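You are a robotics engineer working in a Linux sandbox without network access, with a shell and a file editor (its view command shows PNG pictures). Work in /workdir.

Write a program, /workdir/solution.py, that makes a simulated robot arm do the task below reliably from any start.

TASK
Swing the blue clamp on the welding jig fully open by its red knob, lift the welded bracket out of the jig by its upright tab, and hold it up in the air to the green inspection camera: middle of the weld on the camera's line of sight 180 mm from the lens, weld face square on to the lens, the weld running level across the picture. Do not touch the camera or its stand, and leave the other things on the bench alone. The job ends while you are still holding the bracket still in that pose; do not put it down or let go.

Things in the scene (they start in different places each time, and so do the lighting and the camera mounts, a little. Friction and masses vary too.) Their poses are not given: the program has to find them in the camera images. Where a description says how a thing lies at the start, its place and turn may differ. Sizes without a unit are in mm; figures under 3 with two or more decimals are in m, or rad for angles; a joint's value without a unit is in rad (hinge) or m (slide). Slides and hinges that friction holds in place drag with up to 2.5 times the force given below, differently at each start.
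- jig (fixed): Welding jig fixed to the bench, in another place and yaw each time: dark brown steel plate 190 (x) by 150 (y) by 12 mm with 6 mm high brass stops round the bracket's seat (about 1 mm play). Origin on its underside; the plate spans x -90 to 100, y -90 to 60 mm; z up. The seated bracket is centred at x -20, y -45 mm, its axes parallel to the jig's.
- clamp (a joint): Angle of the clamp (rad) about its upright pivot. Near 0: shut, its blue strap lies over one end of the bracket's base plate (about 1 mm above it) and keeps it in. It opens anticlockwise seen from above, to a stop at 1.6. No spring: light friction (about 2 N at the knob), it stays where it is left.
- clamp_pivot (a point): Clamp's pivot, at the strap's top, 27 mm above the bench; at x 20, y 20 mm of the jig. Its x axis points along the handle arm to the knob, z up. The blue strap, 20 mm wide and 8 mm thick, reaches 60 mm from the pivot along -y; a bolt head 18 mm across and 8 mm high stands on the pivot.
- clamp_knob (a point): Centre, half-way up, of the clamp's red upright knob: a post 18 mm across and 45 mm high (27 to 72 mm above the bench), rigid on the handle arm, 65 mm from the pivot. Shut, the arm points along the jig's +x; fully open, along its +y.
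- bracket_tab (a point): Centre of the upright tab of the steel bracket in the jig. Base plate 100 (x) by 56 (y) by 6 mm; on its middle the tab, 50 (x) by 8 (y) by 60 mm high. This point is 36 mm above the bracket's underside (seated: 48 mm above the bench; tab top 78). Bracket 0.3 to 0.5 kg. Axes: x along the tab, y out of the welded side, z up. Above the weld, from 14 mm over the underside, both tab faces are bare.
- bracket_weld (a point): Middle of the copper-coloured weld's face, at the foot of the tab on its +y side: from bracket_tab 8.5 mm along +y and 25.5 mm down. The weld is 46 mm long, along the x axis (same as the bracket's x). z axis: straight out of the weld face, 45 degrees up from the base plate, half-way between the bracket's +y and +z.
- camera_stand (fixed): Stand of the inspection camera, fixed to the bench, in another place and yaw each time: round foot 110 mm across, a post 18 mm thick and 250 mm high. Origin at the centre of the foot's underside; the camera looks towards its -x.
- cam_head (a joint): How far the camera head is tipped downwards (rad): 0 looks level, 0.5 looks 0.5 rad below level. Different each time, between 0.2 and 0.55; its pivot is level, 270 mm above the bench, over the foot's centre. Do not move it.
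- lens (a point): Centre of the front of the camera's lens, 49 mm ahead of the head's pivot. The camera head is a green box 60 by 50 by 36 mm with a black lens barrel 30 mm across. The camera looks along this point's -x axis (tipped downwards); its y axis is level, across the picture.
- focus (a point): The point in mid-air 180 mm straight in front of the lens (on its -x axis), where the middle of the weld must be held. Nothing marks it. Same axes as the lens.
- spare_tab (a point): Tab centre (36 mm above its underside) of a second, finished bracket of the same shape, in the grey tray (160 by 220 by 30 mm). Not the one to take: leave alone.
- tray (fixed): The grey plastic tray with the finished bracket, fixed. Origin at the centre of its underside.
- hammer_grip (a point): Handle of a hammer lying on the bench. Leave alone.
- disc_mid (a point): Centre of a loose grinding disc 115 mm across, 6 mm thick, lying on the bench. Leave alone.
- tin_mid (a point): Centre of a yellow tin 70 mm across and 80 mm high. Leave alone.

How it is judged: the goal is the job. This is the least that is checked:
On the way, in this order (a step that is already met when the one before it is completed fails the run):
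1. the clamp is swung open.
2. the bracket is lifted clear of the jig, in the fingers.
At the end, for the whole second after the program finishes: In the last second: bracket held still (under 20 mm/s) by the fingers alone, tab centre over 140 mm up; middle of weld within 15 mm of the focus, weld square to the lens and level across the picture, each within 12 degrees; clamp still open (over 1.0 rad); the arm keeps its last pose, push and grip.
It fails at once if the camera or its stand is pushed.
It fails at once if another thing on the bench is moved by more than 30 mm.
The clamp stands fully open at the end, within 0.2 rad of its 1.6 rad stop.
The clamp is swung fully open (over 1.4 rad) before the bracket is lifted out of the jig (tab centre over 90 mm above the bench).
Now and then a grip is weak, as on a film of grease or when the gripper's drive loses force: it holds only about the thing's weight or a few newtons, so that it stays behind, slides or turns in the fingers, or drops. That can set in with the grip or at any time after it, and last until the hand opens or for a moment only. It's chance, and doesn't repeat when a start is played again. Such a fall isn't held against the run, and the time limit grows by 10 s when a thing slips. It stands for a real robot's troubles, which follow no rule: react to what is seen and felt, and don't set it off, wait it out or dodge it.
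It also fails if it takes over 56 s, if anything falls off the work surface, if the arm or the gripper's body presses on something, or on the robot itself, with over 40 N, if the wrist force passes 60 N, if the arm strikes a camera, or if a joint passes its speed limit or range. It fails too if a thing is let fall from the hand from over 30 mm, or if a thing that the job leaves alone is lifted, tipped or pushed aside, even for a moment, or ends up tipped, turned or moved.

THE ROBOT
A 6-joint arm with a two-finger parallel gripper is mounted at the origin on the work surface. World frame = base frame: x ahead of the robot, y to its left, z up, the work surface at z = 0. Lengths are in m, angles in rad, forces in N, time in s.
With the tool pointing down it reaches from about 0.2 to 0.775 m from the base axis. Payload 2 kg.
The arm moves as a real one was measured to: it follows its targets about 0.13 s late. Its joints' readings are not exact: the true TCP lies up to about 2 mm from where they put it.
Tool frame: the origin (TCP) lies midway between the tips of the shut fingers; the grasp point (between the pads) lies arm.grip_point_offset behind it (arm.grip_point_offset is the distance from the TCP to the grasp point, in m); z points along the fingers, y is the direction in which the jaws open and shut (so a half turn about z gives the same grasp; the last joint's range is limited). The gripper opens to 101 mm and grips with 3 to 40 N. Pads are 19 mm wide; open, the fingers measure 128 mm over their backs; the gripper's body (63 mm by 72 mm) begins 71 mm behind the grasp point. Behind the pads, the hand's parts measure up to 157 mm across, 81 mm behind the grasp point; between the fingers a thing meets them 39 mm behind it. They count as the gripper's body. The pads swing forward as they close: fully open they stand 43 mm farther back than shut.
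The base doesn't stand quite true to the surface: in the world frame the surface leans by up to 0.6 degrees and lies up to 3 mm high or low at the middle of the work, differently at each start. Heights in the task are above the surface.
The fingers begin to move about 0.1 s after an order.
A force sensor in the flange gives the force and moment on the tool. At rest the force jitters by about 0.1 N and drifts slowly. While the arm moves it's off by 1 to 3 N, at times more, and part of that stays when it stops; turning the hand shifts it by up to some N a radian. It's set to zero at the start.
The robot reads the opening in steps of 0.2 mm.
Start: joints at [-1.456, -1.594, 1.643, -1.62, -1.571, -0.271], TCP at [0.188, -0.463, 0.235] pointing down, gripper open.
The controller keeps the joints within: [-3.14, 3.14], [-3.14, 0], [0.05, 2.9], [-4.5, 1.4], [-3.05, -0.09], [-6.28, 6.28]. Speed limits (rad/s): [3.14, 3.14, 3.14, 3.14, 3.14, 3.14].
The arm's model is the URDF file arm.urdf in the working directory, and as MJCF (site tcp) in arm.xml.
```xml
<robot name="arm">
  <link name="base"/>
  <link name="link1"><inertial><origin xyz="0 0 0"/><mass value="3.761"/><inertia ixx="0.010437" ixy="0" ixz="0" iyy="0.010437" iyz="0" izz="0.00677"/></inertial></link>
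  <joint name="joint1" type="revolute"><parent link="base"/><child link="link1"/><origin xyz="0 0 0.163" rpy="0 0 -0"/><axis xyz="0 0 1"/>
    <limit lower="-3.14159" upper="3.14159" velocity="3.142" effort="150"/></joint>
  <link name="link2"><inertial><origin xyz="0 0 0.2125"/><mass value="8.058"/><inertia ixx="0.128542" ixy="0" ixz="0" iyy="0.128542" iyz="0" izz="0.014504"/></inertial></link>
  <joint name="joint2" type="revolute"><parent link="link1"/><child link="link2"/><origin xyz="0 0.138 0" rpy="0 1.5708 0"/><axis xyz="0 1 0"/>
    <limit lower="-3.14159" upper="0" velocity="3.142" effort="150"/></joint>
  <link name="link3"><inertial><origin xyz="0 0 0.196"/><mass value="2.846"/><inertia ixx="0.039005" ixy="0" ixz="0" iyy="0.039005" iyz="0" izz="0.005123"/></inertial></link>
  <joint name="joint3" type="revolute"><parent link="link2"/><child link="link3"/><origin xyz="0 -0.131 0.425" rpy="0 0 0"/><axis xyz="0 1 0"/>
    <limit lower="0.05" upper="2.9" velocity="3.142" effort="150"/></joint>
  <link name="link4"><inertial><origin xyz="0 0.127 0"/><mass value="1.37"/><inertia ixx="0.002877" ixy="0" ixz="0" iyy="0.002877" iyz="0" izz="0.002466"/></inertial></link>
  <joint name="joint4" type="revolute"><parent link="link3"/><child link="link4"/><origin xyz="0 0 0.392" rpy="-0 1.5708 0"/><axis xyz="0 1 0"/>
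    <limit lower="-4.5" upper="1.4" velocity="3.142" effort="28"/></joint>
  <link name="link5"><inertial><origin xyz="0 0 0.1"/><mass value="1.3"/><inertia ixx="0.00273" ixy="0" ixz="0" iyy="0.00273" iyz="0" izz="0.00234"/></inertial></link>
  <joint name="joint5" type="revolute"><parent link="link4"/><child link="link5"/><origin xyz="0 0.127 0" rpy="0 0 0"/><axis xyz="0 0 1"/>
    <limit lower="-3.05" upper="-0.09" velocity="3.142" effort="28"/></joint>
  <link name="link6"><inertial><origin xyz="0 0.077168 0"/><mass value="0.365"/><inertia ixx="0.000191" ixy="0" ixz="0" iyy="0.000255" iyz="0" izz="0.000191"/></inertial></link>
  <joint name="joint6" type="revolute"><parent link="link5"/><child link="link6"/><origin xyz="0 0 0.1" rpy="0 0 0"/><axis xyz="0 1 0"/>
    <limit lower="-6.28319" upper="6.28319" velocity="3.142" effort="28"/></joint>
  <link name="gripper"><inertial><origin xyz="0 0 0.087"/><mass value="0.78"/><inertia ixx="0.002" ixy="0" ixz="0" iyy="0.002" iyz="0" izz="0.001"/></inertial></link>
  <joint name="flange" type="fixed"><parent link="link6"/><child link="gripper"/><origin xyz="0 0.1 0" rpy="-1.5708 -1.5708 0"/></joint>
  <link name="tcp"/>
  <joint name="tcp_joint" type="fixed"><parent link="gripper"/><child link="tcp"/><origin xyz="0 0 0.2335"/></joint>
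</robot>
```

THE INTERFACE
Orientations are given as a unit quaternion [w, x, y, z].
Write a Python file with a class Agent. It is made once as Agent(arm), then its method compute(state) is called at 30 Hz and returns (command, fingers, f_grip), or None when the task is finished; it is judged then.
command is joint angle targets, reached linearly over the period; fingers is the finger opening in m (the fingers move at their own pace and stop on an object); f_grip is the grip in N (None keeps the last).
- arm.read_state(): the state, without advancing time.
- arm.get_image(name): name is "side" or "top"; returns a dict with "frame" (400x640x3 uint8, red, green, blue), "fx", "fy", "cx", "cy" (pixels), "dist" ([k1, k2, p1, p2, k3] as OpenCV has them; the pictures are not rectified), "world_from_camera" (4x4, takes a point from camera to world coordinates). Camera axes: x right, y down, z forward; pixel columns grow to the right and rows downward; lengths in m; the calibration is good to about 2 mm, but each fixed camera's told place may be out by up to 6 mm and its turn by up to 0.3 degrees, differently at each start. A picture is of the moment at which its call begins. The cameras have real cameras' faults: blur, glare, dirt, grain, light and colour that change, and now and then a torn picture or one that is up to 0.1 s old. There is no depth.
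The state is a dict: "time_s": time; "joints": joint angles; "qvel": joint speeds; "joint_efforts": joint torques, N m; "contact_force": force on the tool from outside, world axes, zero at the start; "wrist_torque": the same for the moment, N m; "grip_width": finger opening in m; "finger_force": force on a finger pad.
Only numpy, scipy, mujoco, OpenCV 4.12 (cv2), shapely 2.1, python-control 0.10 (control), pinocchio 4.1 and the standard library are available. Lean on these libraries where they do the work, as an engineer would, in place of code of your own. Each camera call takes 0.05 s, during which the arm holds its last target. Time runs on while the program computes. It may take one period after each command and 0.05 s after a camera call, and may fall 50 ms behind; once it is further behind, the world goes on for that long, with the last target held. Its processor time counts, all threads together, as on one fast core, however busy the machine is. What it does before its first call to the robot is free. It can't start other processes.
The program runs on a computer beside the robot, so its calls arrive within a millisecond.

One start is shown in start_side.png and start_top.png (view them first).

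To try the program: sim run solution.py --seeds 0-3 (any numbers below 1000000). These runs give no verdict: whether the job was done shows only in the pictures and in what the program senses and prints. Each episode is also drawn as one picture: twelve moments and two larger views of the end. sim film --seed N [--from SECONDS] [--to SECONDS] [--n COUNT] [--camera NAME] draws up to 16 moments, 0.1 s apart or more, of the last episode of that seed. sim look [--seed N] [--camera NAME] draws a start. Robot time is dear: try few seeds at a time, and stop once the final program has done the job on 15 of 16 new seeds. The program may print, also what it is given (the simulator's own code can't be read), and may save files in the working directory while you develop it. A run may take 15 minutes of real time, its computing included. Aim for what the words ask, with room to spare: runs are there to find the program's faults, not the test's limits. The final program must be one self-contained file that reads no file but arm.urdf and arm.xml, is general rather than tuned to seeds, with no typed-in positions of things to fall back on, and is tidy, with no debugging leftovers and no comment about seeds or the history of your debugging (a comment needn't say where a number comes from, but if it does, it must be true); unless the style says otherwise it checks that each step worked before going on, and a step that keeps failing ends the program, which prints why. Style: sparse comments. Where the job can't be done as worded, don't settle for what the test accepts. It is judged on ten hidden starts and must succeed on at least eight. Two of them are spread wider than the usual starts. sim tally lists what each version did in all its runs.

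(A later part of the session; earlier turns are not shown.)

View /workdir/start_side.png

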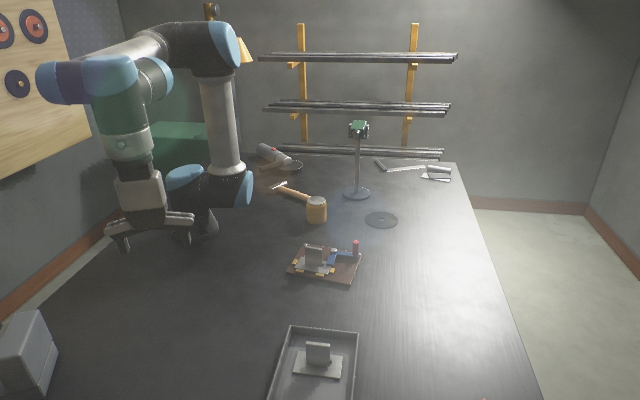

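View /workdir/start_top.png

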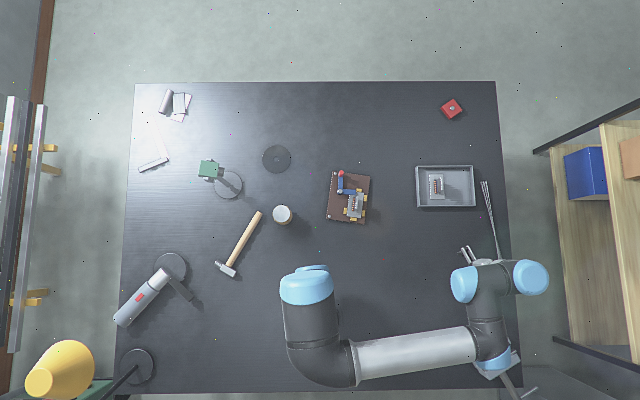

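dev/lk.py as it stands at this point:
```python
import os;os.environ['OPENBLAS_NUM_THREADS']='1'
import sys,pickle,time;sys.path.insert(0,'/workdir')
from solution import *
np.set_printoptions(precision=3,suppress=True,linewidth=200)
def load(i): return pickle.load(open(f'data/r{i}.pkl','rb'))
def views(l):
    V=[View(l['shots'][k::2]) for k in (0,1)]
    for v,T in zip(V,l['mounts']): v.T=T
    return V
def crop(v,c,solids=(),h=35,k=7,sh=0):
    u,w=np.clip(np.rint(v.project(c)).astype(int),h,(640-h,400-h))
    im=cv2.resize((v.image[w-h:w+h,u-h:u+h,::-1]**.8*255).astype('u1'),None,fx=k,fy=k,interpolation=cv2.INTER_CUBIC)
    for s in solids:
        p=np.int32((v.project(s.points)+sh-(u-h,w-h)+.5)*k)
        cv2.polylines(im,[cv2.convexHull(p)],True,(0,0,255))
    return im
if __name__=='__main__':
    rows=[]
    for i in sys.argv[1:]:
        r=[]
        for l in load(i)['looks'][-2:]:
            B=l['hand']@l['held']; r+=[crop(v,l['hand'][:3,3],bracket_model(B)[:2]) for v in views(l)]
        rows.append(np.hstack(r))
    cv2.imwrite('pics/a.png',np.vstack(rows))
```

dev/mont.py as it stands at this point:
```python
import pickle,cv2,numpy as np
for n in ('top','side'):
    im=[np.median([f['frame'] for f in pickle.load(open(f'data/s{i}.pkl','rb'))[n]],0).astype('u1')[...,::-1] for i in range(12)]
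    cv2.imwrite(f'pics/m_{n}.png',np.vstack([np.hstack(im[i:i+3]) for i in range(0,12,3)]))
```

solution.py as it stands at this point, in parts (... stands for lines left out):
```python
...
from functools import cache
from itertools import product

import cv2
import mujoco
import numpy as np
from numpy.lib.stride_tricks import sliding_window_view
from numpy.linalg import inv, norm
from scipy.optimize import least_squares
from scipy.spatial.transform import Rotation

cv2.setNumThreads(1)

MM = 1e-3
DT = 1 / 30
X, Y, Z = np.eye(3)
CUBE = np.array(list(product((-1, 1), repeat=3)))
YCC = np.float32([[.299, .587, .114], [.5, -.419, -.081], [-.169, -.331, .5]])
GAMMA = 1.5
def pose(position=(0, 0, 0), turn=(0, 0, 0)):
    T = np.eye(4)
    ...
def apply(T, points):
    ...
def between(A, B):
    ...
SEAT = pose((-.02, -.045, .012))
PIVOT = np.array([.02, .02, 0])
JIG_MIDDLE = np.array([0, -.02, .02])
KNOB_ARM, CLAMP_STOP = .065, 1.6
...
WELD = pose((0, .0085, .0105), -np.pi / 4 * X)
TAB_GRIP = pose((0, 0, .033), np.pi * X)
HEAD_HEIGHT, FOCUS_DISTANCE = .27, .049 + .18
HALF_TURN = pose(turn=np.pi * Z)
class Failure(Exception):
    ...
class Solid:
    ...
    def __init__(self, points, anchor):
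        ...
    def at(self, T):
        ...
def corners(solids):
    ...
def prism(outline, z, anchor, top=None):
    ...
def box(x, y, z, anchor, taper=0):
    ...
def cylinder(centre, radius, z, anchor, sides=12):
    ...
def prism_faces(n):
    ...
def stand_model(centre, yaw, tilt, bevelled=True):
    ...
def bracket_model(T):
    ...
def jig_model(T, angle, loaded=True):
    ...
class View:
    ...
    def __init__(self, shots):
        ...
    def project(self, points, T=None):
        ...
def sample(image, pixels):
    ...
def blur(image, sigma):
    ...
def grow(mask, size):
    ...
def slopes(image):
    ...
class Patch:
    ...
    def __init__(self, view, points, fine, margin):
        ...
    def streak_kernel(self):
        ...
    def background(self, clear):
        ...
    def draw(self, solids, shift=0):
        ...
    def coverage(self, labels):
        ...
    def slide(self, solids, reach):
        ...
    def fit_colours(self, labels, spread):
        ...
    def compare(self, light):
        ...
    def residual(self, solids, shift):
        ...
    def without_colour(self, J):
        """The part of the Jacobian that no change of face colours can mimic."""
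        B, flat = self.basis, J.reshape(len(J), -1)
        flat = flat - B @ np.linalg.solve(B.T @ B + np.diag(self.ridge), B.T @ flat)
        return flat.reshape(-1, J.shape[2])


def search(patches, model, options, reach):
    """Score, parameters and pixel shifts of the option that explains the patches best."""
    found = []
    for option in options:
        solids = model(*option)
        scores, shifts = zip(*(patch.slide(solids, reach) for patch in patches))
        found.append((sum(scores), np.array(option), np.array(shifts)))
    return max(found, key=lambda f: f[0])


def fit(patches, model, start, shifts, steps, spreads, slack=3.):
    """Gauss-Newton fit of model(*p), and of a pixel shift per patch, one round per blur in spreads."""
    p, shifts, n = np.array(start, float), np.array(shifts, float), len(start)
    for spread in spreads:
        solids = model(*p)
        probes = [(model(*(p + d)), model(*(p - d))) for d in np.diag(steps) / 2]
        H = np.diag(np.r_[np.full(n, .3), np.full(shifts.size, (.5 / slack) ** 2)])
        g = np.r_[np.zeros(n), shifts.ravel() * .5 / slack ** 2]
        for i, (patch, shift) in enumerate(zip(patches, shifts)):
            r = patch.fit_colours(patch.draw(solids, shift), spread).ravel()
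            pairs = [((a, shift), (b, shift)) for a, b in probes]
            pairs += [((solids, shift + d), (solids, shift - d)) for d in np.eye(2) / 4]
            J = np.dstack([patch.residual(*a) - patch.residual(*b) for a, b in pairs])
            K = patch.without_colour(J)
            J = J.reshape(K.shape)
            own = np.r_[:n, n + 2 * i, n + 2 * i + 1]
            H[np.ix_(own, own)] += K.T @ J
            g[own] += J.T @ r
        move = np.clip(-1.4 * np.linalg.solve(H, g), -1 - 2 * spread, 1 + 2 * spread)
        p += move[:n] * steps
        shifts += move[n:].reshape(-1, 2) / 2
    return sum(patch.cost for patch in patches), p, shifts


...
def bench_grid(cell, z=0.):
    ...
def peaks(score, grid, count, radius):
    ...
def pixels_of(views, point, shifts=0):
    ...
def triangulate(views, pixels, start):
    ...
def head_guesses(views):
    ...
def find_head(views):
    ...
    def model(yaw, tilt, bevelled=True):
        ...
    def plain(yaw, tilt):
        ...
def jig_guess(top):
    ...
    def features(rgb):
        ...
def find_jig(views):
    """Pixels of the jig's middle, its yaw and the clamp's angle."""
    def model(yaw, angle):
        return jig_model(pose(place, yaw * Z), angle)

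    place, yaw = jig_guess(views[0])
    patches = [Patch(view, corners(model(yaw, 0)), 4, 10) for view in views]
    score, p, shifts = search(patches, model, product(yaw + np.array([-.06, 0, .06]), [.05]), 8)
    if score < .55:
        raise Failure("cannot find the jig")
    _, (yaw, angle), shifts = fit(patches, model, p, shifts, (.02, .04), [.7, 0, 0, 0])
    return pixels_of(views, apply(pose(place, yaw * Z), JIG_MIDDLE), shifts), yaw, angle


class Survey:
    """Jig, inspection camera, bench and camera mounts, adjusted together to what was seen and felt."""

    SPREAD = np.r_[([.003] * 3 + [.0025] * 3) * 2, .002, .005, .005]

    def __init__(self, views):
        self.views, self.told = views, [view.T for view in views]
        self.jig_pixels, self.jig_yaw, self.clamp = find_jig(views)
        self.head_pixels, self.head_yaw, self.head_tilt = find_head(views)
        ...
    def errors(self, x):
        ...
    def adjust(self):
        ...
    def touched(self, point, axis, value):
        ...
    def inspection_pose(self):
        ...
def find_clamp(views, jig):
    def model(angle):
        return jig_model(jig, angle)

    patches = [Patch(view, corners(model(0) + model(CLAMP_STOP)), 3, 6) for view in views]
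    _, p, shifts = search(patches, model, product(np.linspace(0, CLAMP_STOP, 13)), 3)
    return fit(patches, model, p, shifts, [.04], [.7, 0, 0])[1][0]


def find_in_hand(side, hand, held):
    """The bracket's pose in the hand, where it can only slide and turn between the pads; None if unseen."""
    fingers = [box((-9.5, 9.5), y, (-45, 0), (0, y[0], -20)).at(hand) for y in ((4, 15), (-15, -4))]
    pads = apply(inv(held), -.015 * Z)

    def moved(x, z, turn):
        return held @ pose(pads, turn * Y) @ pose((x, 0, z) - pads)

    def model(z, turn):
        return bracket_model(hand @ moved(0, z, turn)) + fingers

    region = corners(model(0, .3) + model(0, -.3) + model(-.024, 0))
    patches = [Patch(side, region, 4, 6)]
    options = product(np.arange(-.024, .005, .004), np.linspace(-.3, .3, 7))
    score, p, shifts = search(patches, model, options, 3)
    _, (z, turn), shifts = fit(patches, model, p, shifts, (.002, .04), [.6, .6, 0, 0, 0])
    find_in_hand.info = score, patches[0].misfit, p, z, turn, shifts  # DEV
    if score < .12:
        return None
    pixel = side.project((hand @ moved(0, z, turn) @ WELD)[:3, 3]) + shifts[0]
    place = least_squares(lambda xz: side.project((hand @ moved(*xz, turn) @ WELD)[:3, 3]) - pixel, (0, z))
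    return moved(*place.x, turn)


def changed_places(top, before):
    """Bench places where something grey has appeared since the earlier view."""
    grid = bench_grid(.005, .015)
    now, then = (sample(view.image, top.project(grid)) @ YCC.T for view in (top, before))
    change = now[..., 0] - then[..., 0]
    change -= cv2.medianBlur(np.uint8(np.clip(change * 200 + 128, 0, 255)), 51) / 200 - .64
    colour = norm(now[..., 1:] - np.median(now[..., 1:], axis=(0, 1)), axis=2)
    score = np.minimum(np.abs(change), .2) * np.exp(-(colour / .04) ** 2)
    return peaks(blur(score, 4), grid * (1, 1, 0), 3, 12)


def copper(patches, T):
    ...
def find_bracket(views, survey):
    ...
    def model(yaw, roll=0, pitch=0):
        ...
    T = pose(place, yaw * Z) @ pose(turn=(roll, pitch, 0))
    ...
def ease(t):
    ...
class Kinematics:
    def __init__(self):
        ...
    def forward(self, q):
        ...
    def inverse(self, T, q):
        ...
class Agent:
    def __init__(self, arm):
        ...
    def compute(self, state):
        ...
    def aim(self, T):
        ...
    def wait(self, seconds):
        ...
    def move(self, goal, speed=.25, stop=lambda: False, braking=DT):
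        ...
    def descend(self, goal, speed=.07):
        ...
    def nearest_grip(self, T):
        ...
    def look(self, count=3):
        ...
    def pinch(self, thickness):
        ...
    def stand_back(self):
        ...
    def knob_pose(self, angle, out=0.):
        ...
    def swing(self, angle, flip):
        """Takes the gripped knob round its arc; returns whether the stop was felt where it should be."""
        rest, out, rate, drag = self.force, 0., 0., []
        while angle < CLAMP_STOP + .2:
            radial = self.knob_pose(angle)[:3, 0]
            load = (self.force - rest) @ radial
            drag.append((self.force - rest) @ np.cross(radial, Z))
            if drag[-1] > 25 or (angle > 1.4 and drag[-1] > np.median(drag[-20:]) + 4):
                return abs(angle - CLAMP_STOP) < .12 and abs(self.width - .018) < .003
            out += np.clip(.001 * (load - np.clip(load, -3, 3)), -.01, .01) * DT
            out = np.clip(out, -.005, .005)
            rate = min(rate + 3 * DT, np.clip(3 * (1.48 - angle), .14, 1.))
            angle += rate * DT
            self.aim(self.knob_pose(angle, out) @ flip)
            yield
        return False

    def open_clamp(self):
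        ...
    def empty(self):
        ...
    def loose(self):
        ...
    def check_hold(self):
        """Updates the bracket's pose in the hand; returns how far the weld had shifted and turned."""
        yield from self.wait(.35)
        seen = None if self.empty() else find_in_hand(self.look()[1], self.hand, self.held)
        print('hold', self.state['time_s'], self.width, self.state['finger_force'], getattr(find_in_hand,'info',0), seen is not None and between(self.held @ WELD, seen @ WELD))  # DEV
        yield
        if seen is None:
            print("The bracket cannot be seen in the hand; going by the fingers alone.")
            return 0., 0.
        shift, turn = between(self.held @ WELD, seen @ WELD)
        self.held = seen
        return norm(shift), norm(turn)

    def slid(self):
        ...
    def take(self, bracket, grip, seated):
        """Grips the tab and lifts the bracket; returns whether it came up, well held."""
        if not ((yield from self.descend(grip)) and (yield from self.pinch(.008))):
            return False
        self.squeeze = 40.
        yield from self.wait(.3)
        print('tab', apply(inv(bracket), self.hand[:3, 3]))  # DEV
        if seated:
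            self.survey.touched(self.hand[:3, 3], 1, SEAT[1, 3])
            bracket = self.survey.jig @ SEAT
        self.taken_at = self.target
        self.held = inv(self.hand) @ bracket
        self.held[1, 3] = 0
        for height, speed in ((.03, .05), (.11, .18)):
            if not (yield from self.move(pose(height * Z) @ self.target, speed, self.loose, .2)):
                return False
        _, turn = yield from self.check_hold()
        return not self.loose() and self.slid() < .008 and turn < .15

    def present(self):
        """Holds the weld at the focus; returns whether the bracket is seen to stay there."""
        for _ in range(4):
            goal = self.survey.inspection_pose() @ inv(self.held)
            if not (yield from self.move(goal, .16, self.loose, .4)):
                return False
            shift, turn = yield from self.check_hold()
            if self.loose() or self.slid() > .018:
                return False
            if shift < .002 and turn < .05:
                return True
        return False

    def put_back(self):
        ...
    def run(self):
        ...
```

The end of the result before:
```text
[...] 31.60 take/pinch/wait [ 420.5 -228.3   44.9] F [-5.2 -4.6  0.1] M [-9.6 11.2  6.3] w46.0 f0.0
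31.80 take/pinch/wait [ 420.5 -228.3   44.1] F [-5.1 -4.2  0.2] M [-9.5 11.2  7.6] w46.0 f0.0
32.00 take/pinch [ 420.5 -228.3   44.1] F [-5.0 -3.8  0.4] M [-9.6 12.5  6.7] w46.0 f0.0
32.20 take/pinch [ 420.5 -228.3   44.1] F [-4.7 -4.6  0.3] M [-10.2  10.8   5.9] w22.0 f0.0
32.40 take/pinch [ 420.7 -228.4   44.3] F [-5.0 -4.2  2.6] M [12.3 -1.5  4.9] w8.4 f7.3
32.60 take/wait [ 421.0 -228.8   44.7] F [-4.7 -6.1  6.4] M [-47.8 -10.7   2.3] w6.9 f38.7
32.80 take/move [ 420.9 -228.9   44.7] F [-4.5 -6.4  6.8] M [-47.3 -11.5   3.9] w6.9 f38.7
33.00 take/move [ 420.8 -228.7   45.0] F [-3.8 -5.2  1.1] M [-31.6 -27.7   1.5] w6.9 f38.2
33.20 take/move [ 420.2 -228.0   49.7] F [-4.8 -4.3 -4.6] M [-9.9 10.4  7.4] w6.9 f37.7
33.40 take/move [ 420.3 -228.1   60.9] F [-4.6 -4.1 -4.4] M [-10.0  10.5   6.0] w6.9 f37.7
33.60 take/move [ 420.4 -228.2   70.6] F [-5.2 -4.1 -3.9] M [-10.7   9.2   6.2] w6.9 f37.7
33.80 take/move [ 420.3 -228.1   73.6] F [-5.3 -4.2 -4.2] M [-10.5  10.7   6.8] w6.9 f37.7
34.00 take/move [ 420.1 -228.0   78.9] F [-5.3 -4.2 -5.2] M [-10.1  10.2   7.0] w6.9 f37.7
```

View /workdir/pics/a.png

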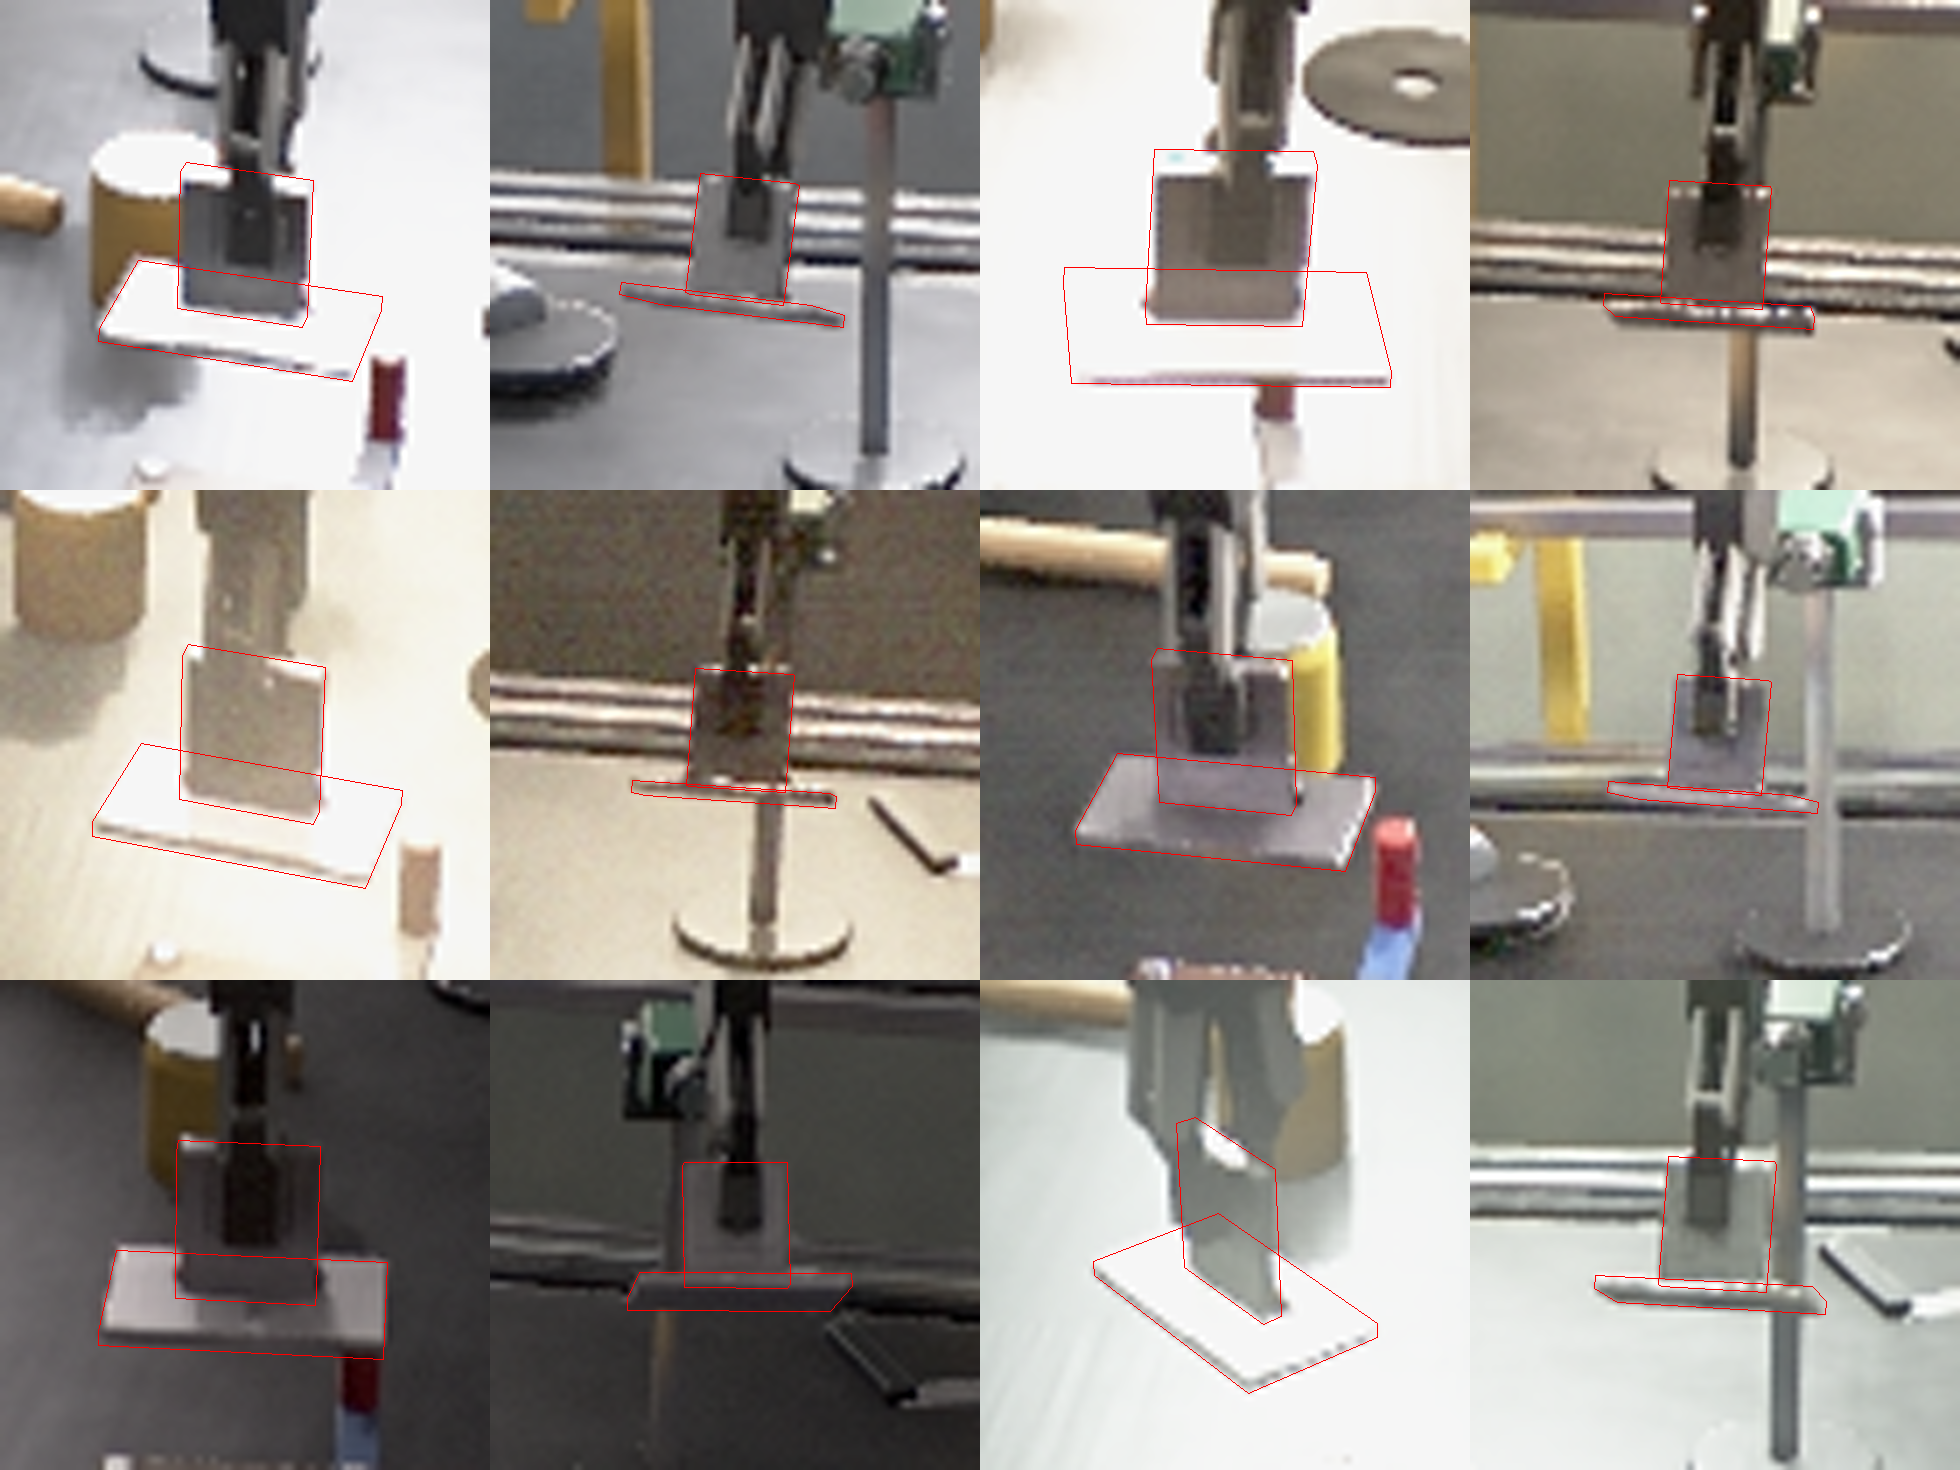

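```bash
cd /workdir; python3 - <<'E'
s=open('dev/p1.py').read()
s=s.replace('''def search(patches''','''class ChangedPatch(Patch):
    """A patch whose background is known from an earlier view, up to exposure and colour."""

    def __init__(self, view, earlier, points, fine, margin):
        super().__init__(view, points, fine, margin)
        u, v = self.corner
        then = earlier.image[v:v + self.h, u:u + self.w].reshape(-1, 3)
        now, grey = self.seen.reshape(-1, 3), then @ YCC[0]
        A = np.c_[then, grey ** 2, grey ** 3, np.ones(len(grey)), np.indices((self.h, self.w)).reshape(2, -1).T]
        trust = np.ones((len(A), 1))
        for _ in range(8):
            mapped = A @ np.linalg.lstsq(A * trust, now * trust, rcond=None)[0]
            size = norm(mapped - now, axis=1, keepdims=True)
            trust = 1 / (1 + (size / (2 * np.median(size) + .004)) ** 2)
        self.empty = mapped.reshape(self.seen.shape).clip(.02, 1.02).astype(np.float32)
        new, all_edges = (norm(slopes(image), axis=(2, 3), keepdims=True)
                          for image in (self.seen - self.empty, self.seen))
        self.edges *= np.minimum(new / (all_edges + 1e-6), 1)
        self.edges /= norm(self.edges) + 1e-6

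    def background(self, clear):
        return self.empty ** GAMMA


def search(patches''')
s=s.replace("([.003] * 3 + [.0025] * 3)","([.0035] * 3 + [.003] * 3)")
open('dev/p1.py','w').write(s)
s=open('dev/p2.py').read()
a=s.index("def find_in_hand");b=s.index("def changed_places")
s=s[:a]+'''def find_in_hand(side, earlier, hand, held):
    """The bracket's pose in the hand, where it can only slide and turn between the pads; None if unseen."""
    def moved(x, z, turn):
        return held @ pose(pads, turn * Y) @ pose((x, 0, z) - pads)

    def model(x, z, turn):
        return bracket_model(hand @ moved(x, z, turn)) + fingers

    pads = apply(inv(held), -.015 * Z)
    finger = [box((-9.5, 9.5), (4, 15), (-26, 0), (0, 60, -20)), box((-13, 13), (8, 24), (-90, -26), (0, 70, -20))]
    fingers = [s.at(T) for s in finger for T in (hand, hand @ HALF_TURN)]
    region = corners([s for p in ((0, 0, .3), (0, 0, -.3), (0, -.024, 0)) for s in model(*p)[:2]])
    patches = [ChangedPatch(side, earlier, region, 4, 6)]
    options = product([0], np.arange(-.024, .005, .004), np.linspace(-.3, .3, 5))
    score, best, shifts = search(patches, model, options, 2)
    across = side.project(apply(hand @ held, [0 * X, MM * X]))[:, 0]
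    best[0] = np.clip(MM * shifts[0, 0] / (across[1] - across[0]), -.01, .01)
    trials = []
    for start, handicap in (((0, 0, 0), 1), (best, 1.03)):
        cost, p, _ = fit(patches, model, start, [(0, 0)], (.002, .002, .04), [1.2, 1.2, .6, .6, 0, 0], .002)
        trials.append((cost * handicap, patches[0].misfit, p))
    _, misfit, p = min(trials, key=lambda trial: trial[0])
    find_in_hand.info = np.array([score, misfit, trials[0][0], trials[1][0]])  # DEV
    return moved(*p) if misfit < .8 else None


'''+s[b:]
open('dev/p2.py','w').write(s)
s=open('dev/p3.py').read()
s=s.replace("        seen = None if self.empty() else find_in_hand(self.look()[1], self.hand, self.held)","        if self.empty():\n            return 0., 0.\n        seen = find_in_hand(self.look()[1], self.survey.views[1], self.hand, self.held)")
s=s.replace("CLAMP_STOP + .2:","CLAMP_STOP + .28:").replace("abs(angle - CLAMP_STOP) < .12 and","angle > 1.46 and")
s=s.replace("self.taken_at = self.target\n","self.taken_at = self.hand\n")
s=s.replace("shift < .002 and turn < .05","shift < .004 and turn < .06")
open('dev/p3.py','w').write(s)
E
cat dev/p1.py dev/p2.py dev/p3.py > solution.py
cat > dev/ih.py <<'E'
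from lk import *
rng=np.random.default_rng(0)
np.set_printoptions(precision=2)
for i in sys.argv[1:]:
    d=load(i); E=views(d['looks'][0])[1]; L=[l for l in d['looks'] if l['held'] is not None]
    for l in L[:4]:
        h=L[0]['held']; v=views(l)[1]; o=[]
        for k in range(4):
            e=pose((0,0,.048),rng.uniform(-.2,.2)*Y)@pose((rng.uniform(-.005,.005),0,rng.uniform(.004,.02)-.048)) if k else np.eye(4)
            t=time.time();s=find_in_hand(v,E,l['hand'],h@e);t=time.time()-t
            if not k: info=find_in_hand.info
            if s is None: o.append(None); continue
            a,b=between(WELD,inv(h)@s@WELD); o.append('(%4.1f %4.1f %4.1f)'%(a[0]*1e3,a[2]*1e3,b[1]*57))
        print(i,'%.1f'%l['t'],*o,info,round(t,2))
E
python3 dev/ih.py 0 1 2 3 4 5 6 7
```

```text
0 18.7 ( 2.9 -2.0 -0.4) (-3.6  6.6  2.8) ( 4.0 -3.2 -3.6) ( 1.3 12.8  3.3) [   0.54    0.71 1943.71 1927.  ] 0.34
0 22.8 (12.2 -9.6 -1.1) (11.3 -4.0  0.5) ( 0.6 -11.2 -1.2) (12.3 -7.3  0.6) [   0.58    0.47 1514.44 1274.71] 0.19
1 19.0 ( 0.3  1.2  0.5) (-0.1  2.1  0.8) (-0.4  1.4  0.2) ( 0.3  1.2  0.7) [   0.24    0.63 1979.71 2039.1 ] 0.18
1 21.4 ( 0.9  1.2  0.9) ( 1.0  1.2  1.0) ( 1.9  1.2  1.1) ( 2.7  1.2  1.1) [  0.46   0.5  716.11 934.66] 0.23
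2 23.0 (-0.2 -0.1  1.6) ( 0.2 -0.3  2.4) ( 0.2  0.5  1.2) ( 0.7 -0.4  4.1) [   0.36    0.28 2084.73 2147.27] 0.23
2 26.4 ( 0.0 10.8  1.8) (-14.8 14.2  3.2) ( 7.8 -13.5  0.6) ( 0.0 -1.9 10.3) [   0.43    0.5  1058.99 1292.6 ] 0.17
3 18.3 ( 0.2 -0.1 -0.0) ( 0.8 -3.0 -4.6) (-1.5 -3.1 -2.5) ( 1.1 -2.7 -1.8) [   0.47    0.28 1998.27 2058.21] 0.27
3 22.8 (-6.1 10.1  1.6) (-15.0  9.2  1.2) None ( 5.8 22.4 -13.6) [   0.4     0.63 1083.99 1311.61] 0.24
3 23.9 (-3.6  5.0 -0.4) (13.0  7.8 -5.0) (-1.6 32.5 -0.8) (-6.6 31.0  9.1) [   0.37    0.56  928.58 1116.74] 0.16
3 25.0 (-3.4 14.3  0.7) (-4.2 12.9 -4.1) ( 4.0  7.3 -1.1) ( 9.8  9.3  0.0) [   0.37    0.61 1211.28 1332.35] 0.16
4 17.6 (-0.4  0.4  0.4) ( 1.6 -0.4  2.4) ( 1.8  0.3  0.7) ( 1.3  1.8  1.3) [   0.51    0.23 1626.21 1769.43] 0.23
4 21.8 ( 0.3 -6.7 -0.5) (-0.4 -6.2 -2.5) ( 8.7  1.3 -8.6) (13.3  0.6  1.3) [   0.31    0.51 1043.77  946.12] 0.14
5 18.3 ( 1.3  1.0  1.0) ( 0.8  0.6  0.4) ( 0.8  0.8  0.4) (-0.8  0.6 -0.4) [   0.2     0.52 2631.35 2736.33] 0.33
5 22.5 (-10.8 -0.4 -0.7) (-10.1 -0.4 -0.8) (-16.4 -0.3 -0.8) (-16.2 -0.3 -0.6) [   0.36    0.61 1035.64 1228.32] 0.19
5 23.6 (-6.5 -0.8 -1.4) (-10.9 -13.4 -5.1) (-3.0  3.2 -6.8) ( 0.4 -15.6 -4.2) [   0.3     0.58  913.2  1080.55] 0.2
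6 18.4 (-0.0  1.1 -0.5) (-0.2  1.2 -1.2) ( 0.0  1.2 -0.3) ( 0.1  1.5  0.1) [   0.48    0.62 1381.56 1407.09] 0.3
6 22.2 ( 0.4 -0.3  0.2) ( 0.8  1.5 -0.3) ( 0.3 -0.1 -0.4) ( 0.7  0.6 -1.4) [  0.47   0.38 262.49 270.37] 0.24
7 18.4 ( 1.9 -0.4  2.0) ( 0.6  0.5  4.5) (-2.1 -3.3  3.2) ( 1.6 -1.5  0.5) [   0.45    0.4  1355.75 1396.43] 0.32
7 21.9 (-3.3  2.4  1.7) (-13.5  3.3  2.6) (-4.3 26.7  0.5) (-0.4 -7.1 -0.8) [   0.48    0.44 1106.18 1139.36] 0.19
7 22.9 (-1.4  0.2  0.8) (-13.4 16.7 10.8) (-3.0 22.2  9.9) ( 5.3  3.7  4.7) [  0.5    0.29 833.68 858.69] 0.17
7 23.9 (-1.4  0.6  0.9) (-14.0 18.2 11.8) (-4.3 18.3  8.5) ( 5.4 -5.8 -3.7) [  0.51   0.33 883.76 910.27] 0.23
```

```bash
cd /workdir; cat > dev/ih2.py <<'E'
from lk import *
R=[]
for i,k in ((0,1),(2,1),(3,1),(5,1),(7,1),(5,0),(1,0),(4,1)):
    d=load(i); E=views(d['looks'][0])[1]; L=[l for l in d['looks'] if l['held'] is not None]; l=L[k]
    p=ChangedPatch(views(l)[1],E,corners(bracket_model(l['hand']@L[0]['held'])),4,12)
    u,v=p.corner
    R.append(np.hstack([cv2.resize((x.clip(0,1)*255).astype('u1')[...,::-1],(240,240),interpolation=0) for x in (p.seen,E.image[v:v+p.h,u:u+p.w],p.empty,.5+2*(p.seen-p.empty))]))
cv2.imwrite('pics/a.png',np.hstack([np.vstack(R[:4]),np.vstack(R[4:])]))
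E
python3 dev/ih2.py
```

View /workdir/pics/a.png

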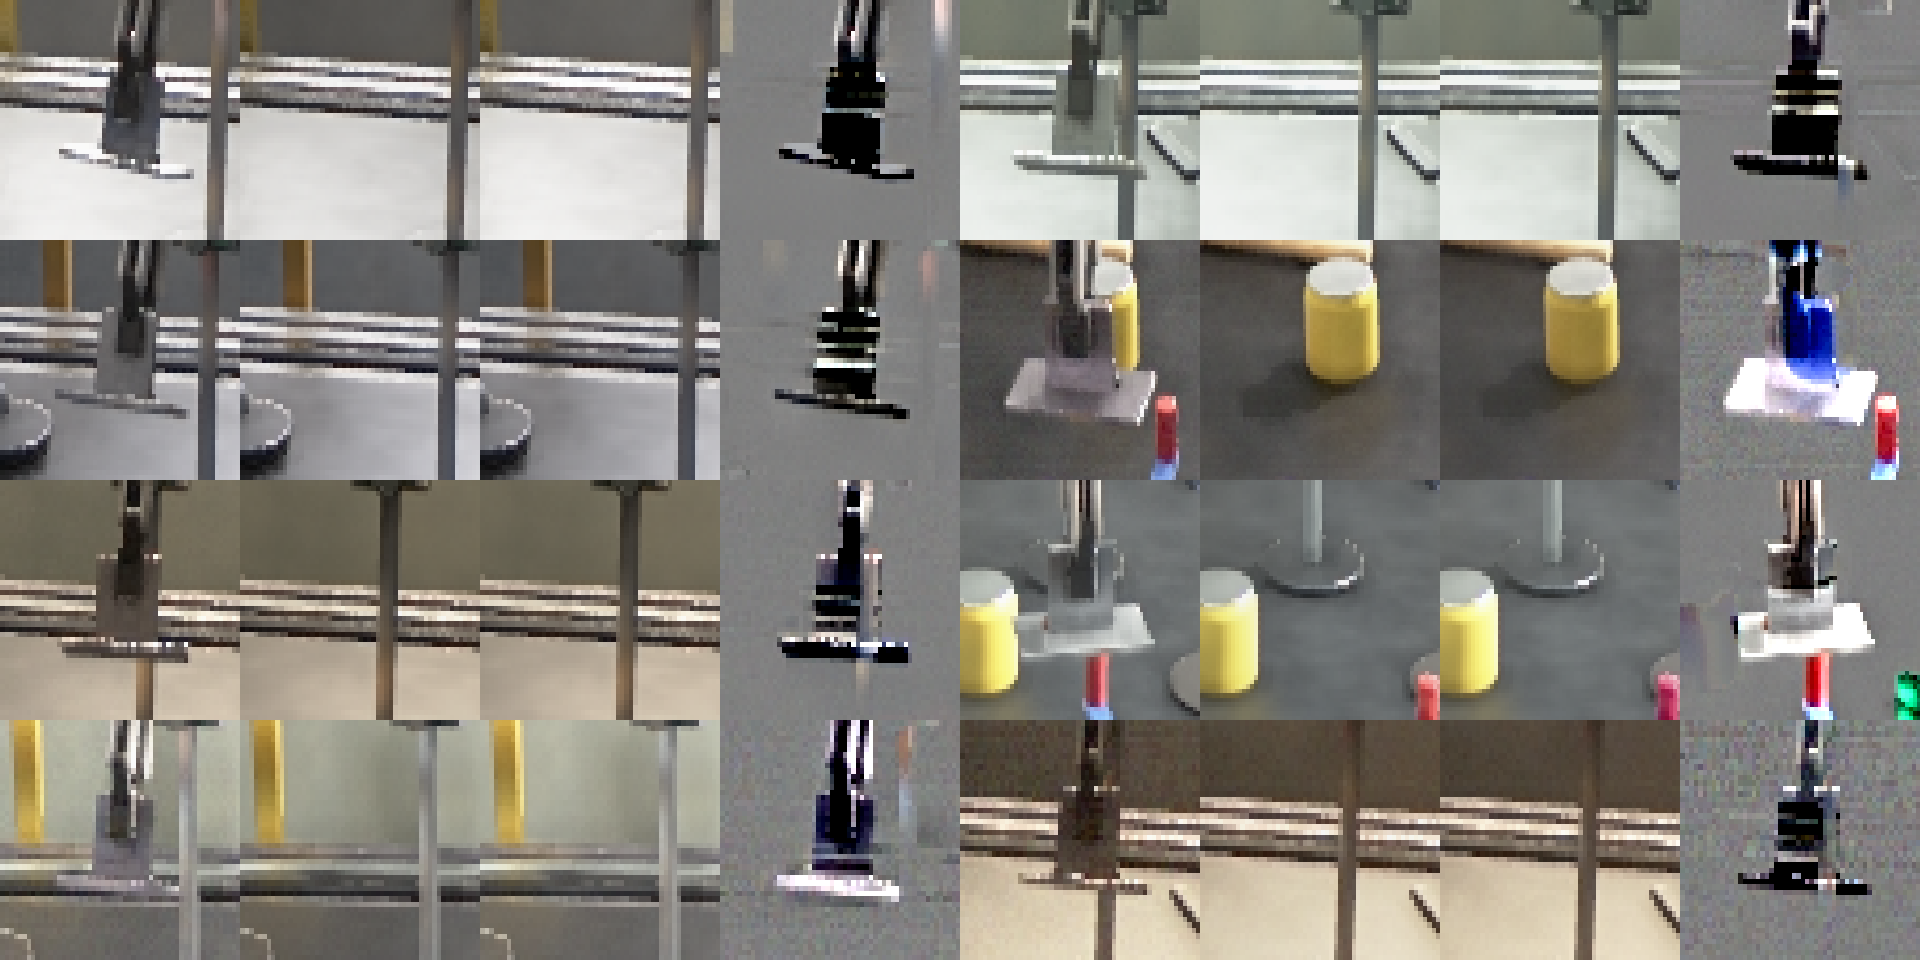

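```bash
cd /workdir; python3 - <<'E'
s=open('dev/p1.py').read()
a=s.index("        self.empty = mapped");b=s.index("def search(patches")
s=s[:a]+'''        self.empty = mapped.astype(np.float32)
        self.noise = 3 * np.median(size) + .02

    def penalty(self, drawn):
        return np.log1p(((drawn - self.seen.reshape(-1, 3)) ** 2).sum(1) / self.noise ** 2)

    def mismatch(self, solids):
        """Per-pixel cost of explaining the patch as these solids in front of the background."""
        cover = self.coverage(self.draw(solids))[0].reshape(self.h * self.w, -1)
        behind, A = cover[:, :1] * self.empty, cover[:, 1:]
        colours = np.linalg.solve(A.T @ A + .01 * np.eye(A.shape[1]), A.T @ (self.seen.reshape(-1, 3) - behind))
        return self.penalty(behind + A @ colours.clip(0, 1.2)) + .1 * (1 - cover[:, 0])


'''+s[b:]
s=s.replace("import least_squares","import least_squares, minimize")
open('dev/p1.py','w').write(s)
s=open('dev/p2.py').read()
a=s.index("    patches = [ChangedPatch");b=s.index("def changed_places")
s=s[:a]+'''    patch = ChangedPatch(side, earlier, region, 4, 6)
    start = np.array(min(product([0], np.linspace(-.024, .003, 10), np.linspace(-.3, .3, 7)), key=cost))
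    simplex = start + np.vstack([np.zeros(3), np.diag([.004, .003, .06])])
    best = minimize(cost, start, method="Nelder-Mead", options=dict(initial_simplex=simplex, maxfev=60))
    find_in_hand.info = np.array([cost((0,0,0)), best.fun, patch.mismatch(fingers).sum()])  # DEV
    return moved(*best.x) if best.fun < patch.mismatch(fingers).sum() - 30 else None


'''+s[b:]
s=s.replace("    pads = apply(","    def cost(p):\n        return patch.mismatch(model(*p)).sum()\n\n    pads = apply(")
open('dev/p2.py','w').write(s)
E
cat dev/p1.py dev/p2.py dev/p3.py > solution.py; python3 dev/ih.py 0 1 2 3 4 5 6 7
cat > dev/sv.py <<'E'
from lk import *
from multiprocessing import Pool
src=open('solution.py').read()
def one(a):
    i,k=a; g={}; exec(src.replace("g[own] += J.T @ r","g[own] += K.T @ r") if k else src,g)
    d=pickle.load(open(f'data/s{i}.pkl','rb')); s=g['Survey']([View(d['top']),View(d['side'])]); e=s.errors(s.x)
    return [s.head_yaw,s.head_tilt,s.jig_yaw,s.clamp,abs(e).max(),e@e]
with Pool(4) as P: A=np.array([P.map(one,[(i,k) for i in range(24)]) for k in (0,1)])
print(np.hstack(A)); print((A[1]-A[0]).mean(0),(A[1]-A[0]).std(0))
print([np.array([load(i)['sv'][k] for k in ('head_yaw','head_tilt')]) for i in range(8)])
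E
python3 dev/sv.py
```

```text
0 18.7 ( 2.3  2.0 -2.5) ( 1.9  2.1 -1.7) ( 1.9  0.6  0.9) ( 2.1  0.9  1.1) [2630.18 2475.05 2766.06] 0.23
0 22.8 ( 4.3  0.6 -0.2) ( 4.5  0.6 -0.3) ( 4.6 -7.9  0.2) ( 4.4  0.5 -0.4) [1449.79 1238.35 2013.55] 0.15
1 19.0 ( 0.5  1.0  0.3) ( 0.5  0.8  0.1) ( 1.7  0.8  0.2) ( 0.5  0.8  0.0) [2466.04 2410.99 2988.72] 0.19
1 21.4 (-0.1  1.4  1.0) (-0.1  1.3  1.1) (-0.1  1.5  1.0) ( 0.7  1.4  0.9) [1147.95 1036.81 1702.09] 0.18
2 23.0 (-0.3  1.0  1.8) (-0.1  1.0  1.6) (-0.3  1.0  1.7) (-0.1  1.1  1.5) [2855.27 2682.2  3957.41] 0.19
2 26.4 (-1.0 -0.3  0.1) (-0.3 -2.9 -1.1) (-1.1 -0.2  0.2) (-1.0 -0.2  0.1) [1019.05  979.24 1605.31] 0.16
3 18.3 (-0.2  1.3 -1.0) ( 0.7  0.8 -2.8) ( 0.6  0.8 -2.5) ( 0.7  0.8 -2.9) [4160.69 4093.31 5027.17] 0.2
3 22.8 ( 0.1 -3.3 -0.5) ( 0.3 -3.3 -0.5) ( 0.2 -3.3 -0.6) ( 0.2 -3.3 -0.5) [1131.51  899.36 1456.85] 0.11
3 23.9 ( 1.9 -3.1 -1.4) ( 1.9 -3.1 -1.3) ( 1.9 -3.1 -1.4) ( 1.9 -3.1 -1.3) [1135.69  908.46 1406.39] 0.13
3 25.0 ( 1.3 -3.2 -0.7) ( 1.3 -3.3 -0.7) ( 1.6 -3.3 -0.6) ( 1.2 -3.2 -0.7) [1144.37  880.31 1515.15] 0.16
4 17.6 ( 1.6  2.2  0.6) ( 1.6  2.1  0.5) ( 1.6  2.1  0.4) ( 1.6  2.2  0.5) [1708.44 1449.49 2501.55] 0.16
4 21.8 ( 0.6  2.6  0.6) (-0.8  2.3  1.0) (-0.8  2.4  0.9) ( 0.8  2.3  0.3) [557.65 546.71 873.03] 0.11
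5 18.3 ( 0.9 -1.0  0.3) ( 0.4 -0.8  0.8) ( 1.0 -0.7  0.7) ( 0.3 -0.8  0.3) [1874.31 1839.21 2477.16] 0.2
5 22.5 ( 0.3 -1.2 -0.2) ( 0.4 -1.3 -0.3) ( 0.4 -1.2 -0.2) ( 0.3 -1.0 -0.2) [ 738.76  709.19 1081.65] 0.16
5 23.6 ( 0.9 -1.2 -1.1) ( 0.9 -0.9 -0.9) ( 0.8 -0.8 -1.0) ( 1.0 -1.2 -1.1) [670.19 646.82 943.2 ] 0.15
6 18.4 ( 0.1  1.7  0.6) ( 0.4  1.2 -0.2) ( 0.6  1.3 -0.1) ( 0.3  1.3 -0.1) [1979.11 1856.14 2312.54] 0.18
6 22.2 (-0.6 -0.4  0.6) (-0.4 -0.4  0.6) (-0.6 -0.4  0.6) (-0.4 -0.3  0.5) [ 514.85  489.01 1038.25] 0.15
7 18.4 (-3.4  1.0 -1.5) (-3.0  0.5 -2.3) (-2.5  0.1 -0.6) (-3.7  0.1 -1.6) [1570.82 1538.25 1894.93] 0.22
7 21.9 ( 0.1  0.0 -0.3) (-0.3 -0.0 -0.2) ( 0.0 -0.1 -0.0) ( 0.1  0.0 -0.3) [1074.12 1068.75 1994.  ] 0.15
7 22.9 (-0.2 -0.0 -0.1) (-0.2 -0.1 -0.1) (-0.2  0.0 -0.0) (-0.2 -0.0  0.1) [1012.2  1006.13 1899.13] 0.18
7 23.9 (-0.1  0.0 -0.1) (-0.0  0.0 -0.2) (-0.0  0.1 -0.2) (-0.1  0.1 -0.1) [1081.86 1071.48 1934.69] 0.16
[[ 1.264  0.463 -0.579  0.01   0.922  2.969  1.257  0.55  -0.58   0.011  1.01   3.44 ]
 [ 1.591  0.354  0.263  0.08   0.817  4.533  1.586  0.353  0.263  0.077  0.813  4.51 ]
 [ 1.363  0.348 -0.129  0.066  0.453  0.957  1.357  0.359 -0.129  0.064  0.486  1.089]
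 [ 1.584  0.339  0.153  0.039  0.815  2.224  1.587  0.375  0.152  0.043  0.683  1.566]
 [ 1.544  0.342 -0.15   0.052  0.897  2.181  1.555  0.39  -0.149  0.049  0.802  1.732]
 [ 1.41   0.394 -0.087  0.096  1.569  7.917  1.407  0.399 -0.086  0.097  1.586  8.23 ]
 [ 1.781  0.21   0.128  0.087  0.49   1.198  1.781  0.205  0.128  0.087  0.493  1.199]
 [ 1.445  0.302 -0.791  0.058  0.716  1.979  1.442  0.311 -0.789  0.055  0.702  1.909]
 [ 1.435  0.274 -0.041  0.015  0.344  0.338  1.428  0.287 -0.041  0.012  0.293  0.258]
 [ 1.271  0.225  0.148  0.077  0.818  2.285  1.267  0.223  0.147  0.078  0.811  2.418]
 [ 1.46   0.395 -0.303  0.044  0.976  3.995  1.464  0.397 -0.304  0.05   0.979  4.089]
 [ 1.543  0.427 -0.379  0.03   0.61   1.801  1.548  0.396 -0.379  0.03   0.628  1.835]
 [ 1.59   0.234 -0.421  0.03   0.599  1.321  1.591  0.235 -0.421  0.034  0.622  1.507]
 [ 1.73   0.247 -0.098  0.042  0.794  3.836  1.731  0.253 -0.097  0.04   0.784  3.976]
 [ 1.32   0.415  0.772  0.08   0.736  1.173  1.332  0.43   0.771  0.078  0.762  1.286]
 [ 1.768  0.428 -0.815  0.094  0.769  2.493  1.776  0.435 -0.815  0.096  0.771  2.505]
 [ 1.679  0.273  0.19   0.064  0.498  1.032  1.684  0.27   0.19   0.061  0.501  1.006]
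 [ 1.638  0.275 -0.041  0.101  1.097  4.628  1.636  0.275 -0.041  0.101  1.101  4.401]
 [ 1.733  0.535 -0.127  0.105  0.865  2.795  1.742  0.532 -0.127  0.106  0.9    3.04 ]
 [ 1.541  0.356 -0.399  0.056  0.678  2.245  1.544  0.369 -0.398  0.057  0.703  2.308]
 [ 1.444  0.29  -0.003  0.015  1.02   3.318  1.455  0.277 -0.002  0.019  0.978  3.176]
 [ 1.671  0.55  -0.361  0.031  0.599  2.69   1.675  0.536 -0.361  0.031  0.677  2.906]
 [ 1.295  0.362  0.22   0.019  0.309  0.297  1.294  0.364  0.219  0.02   0.304  0.269]
 [ 1.486  0.245 -0.007  0.047  0.944  3.733  1.483  0.247 -0.006  0.045  0.927  3.609]]
[ 0.001  0.008 -0.     0.    -0.001  0.014] [0.006 0.022 0.001 0.002 0.046 0.23 ]
[array([1.265, 0.465]), array([1.59 , 0.354]), array([1.358, 0.349]), array([1.585, 0.338]), array([1.552, 0.388]), array([1.41 , 0.393]), array([1.781, 0.21 ]), array([1.441, 0.294])]
```

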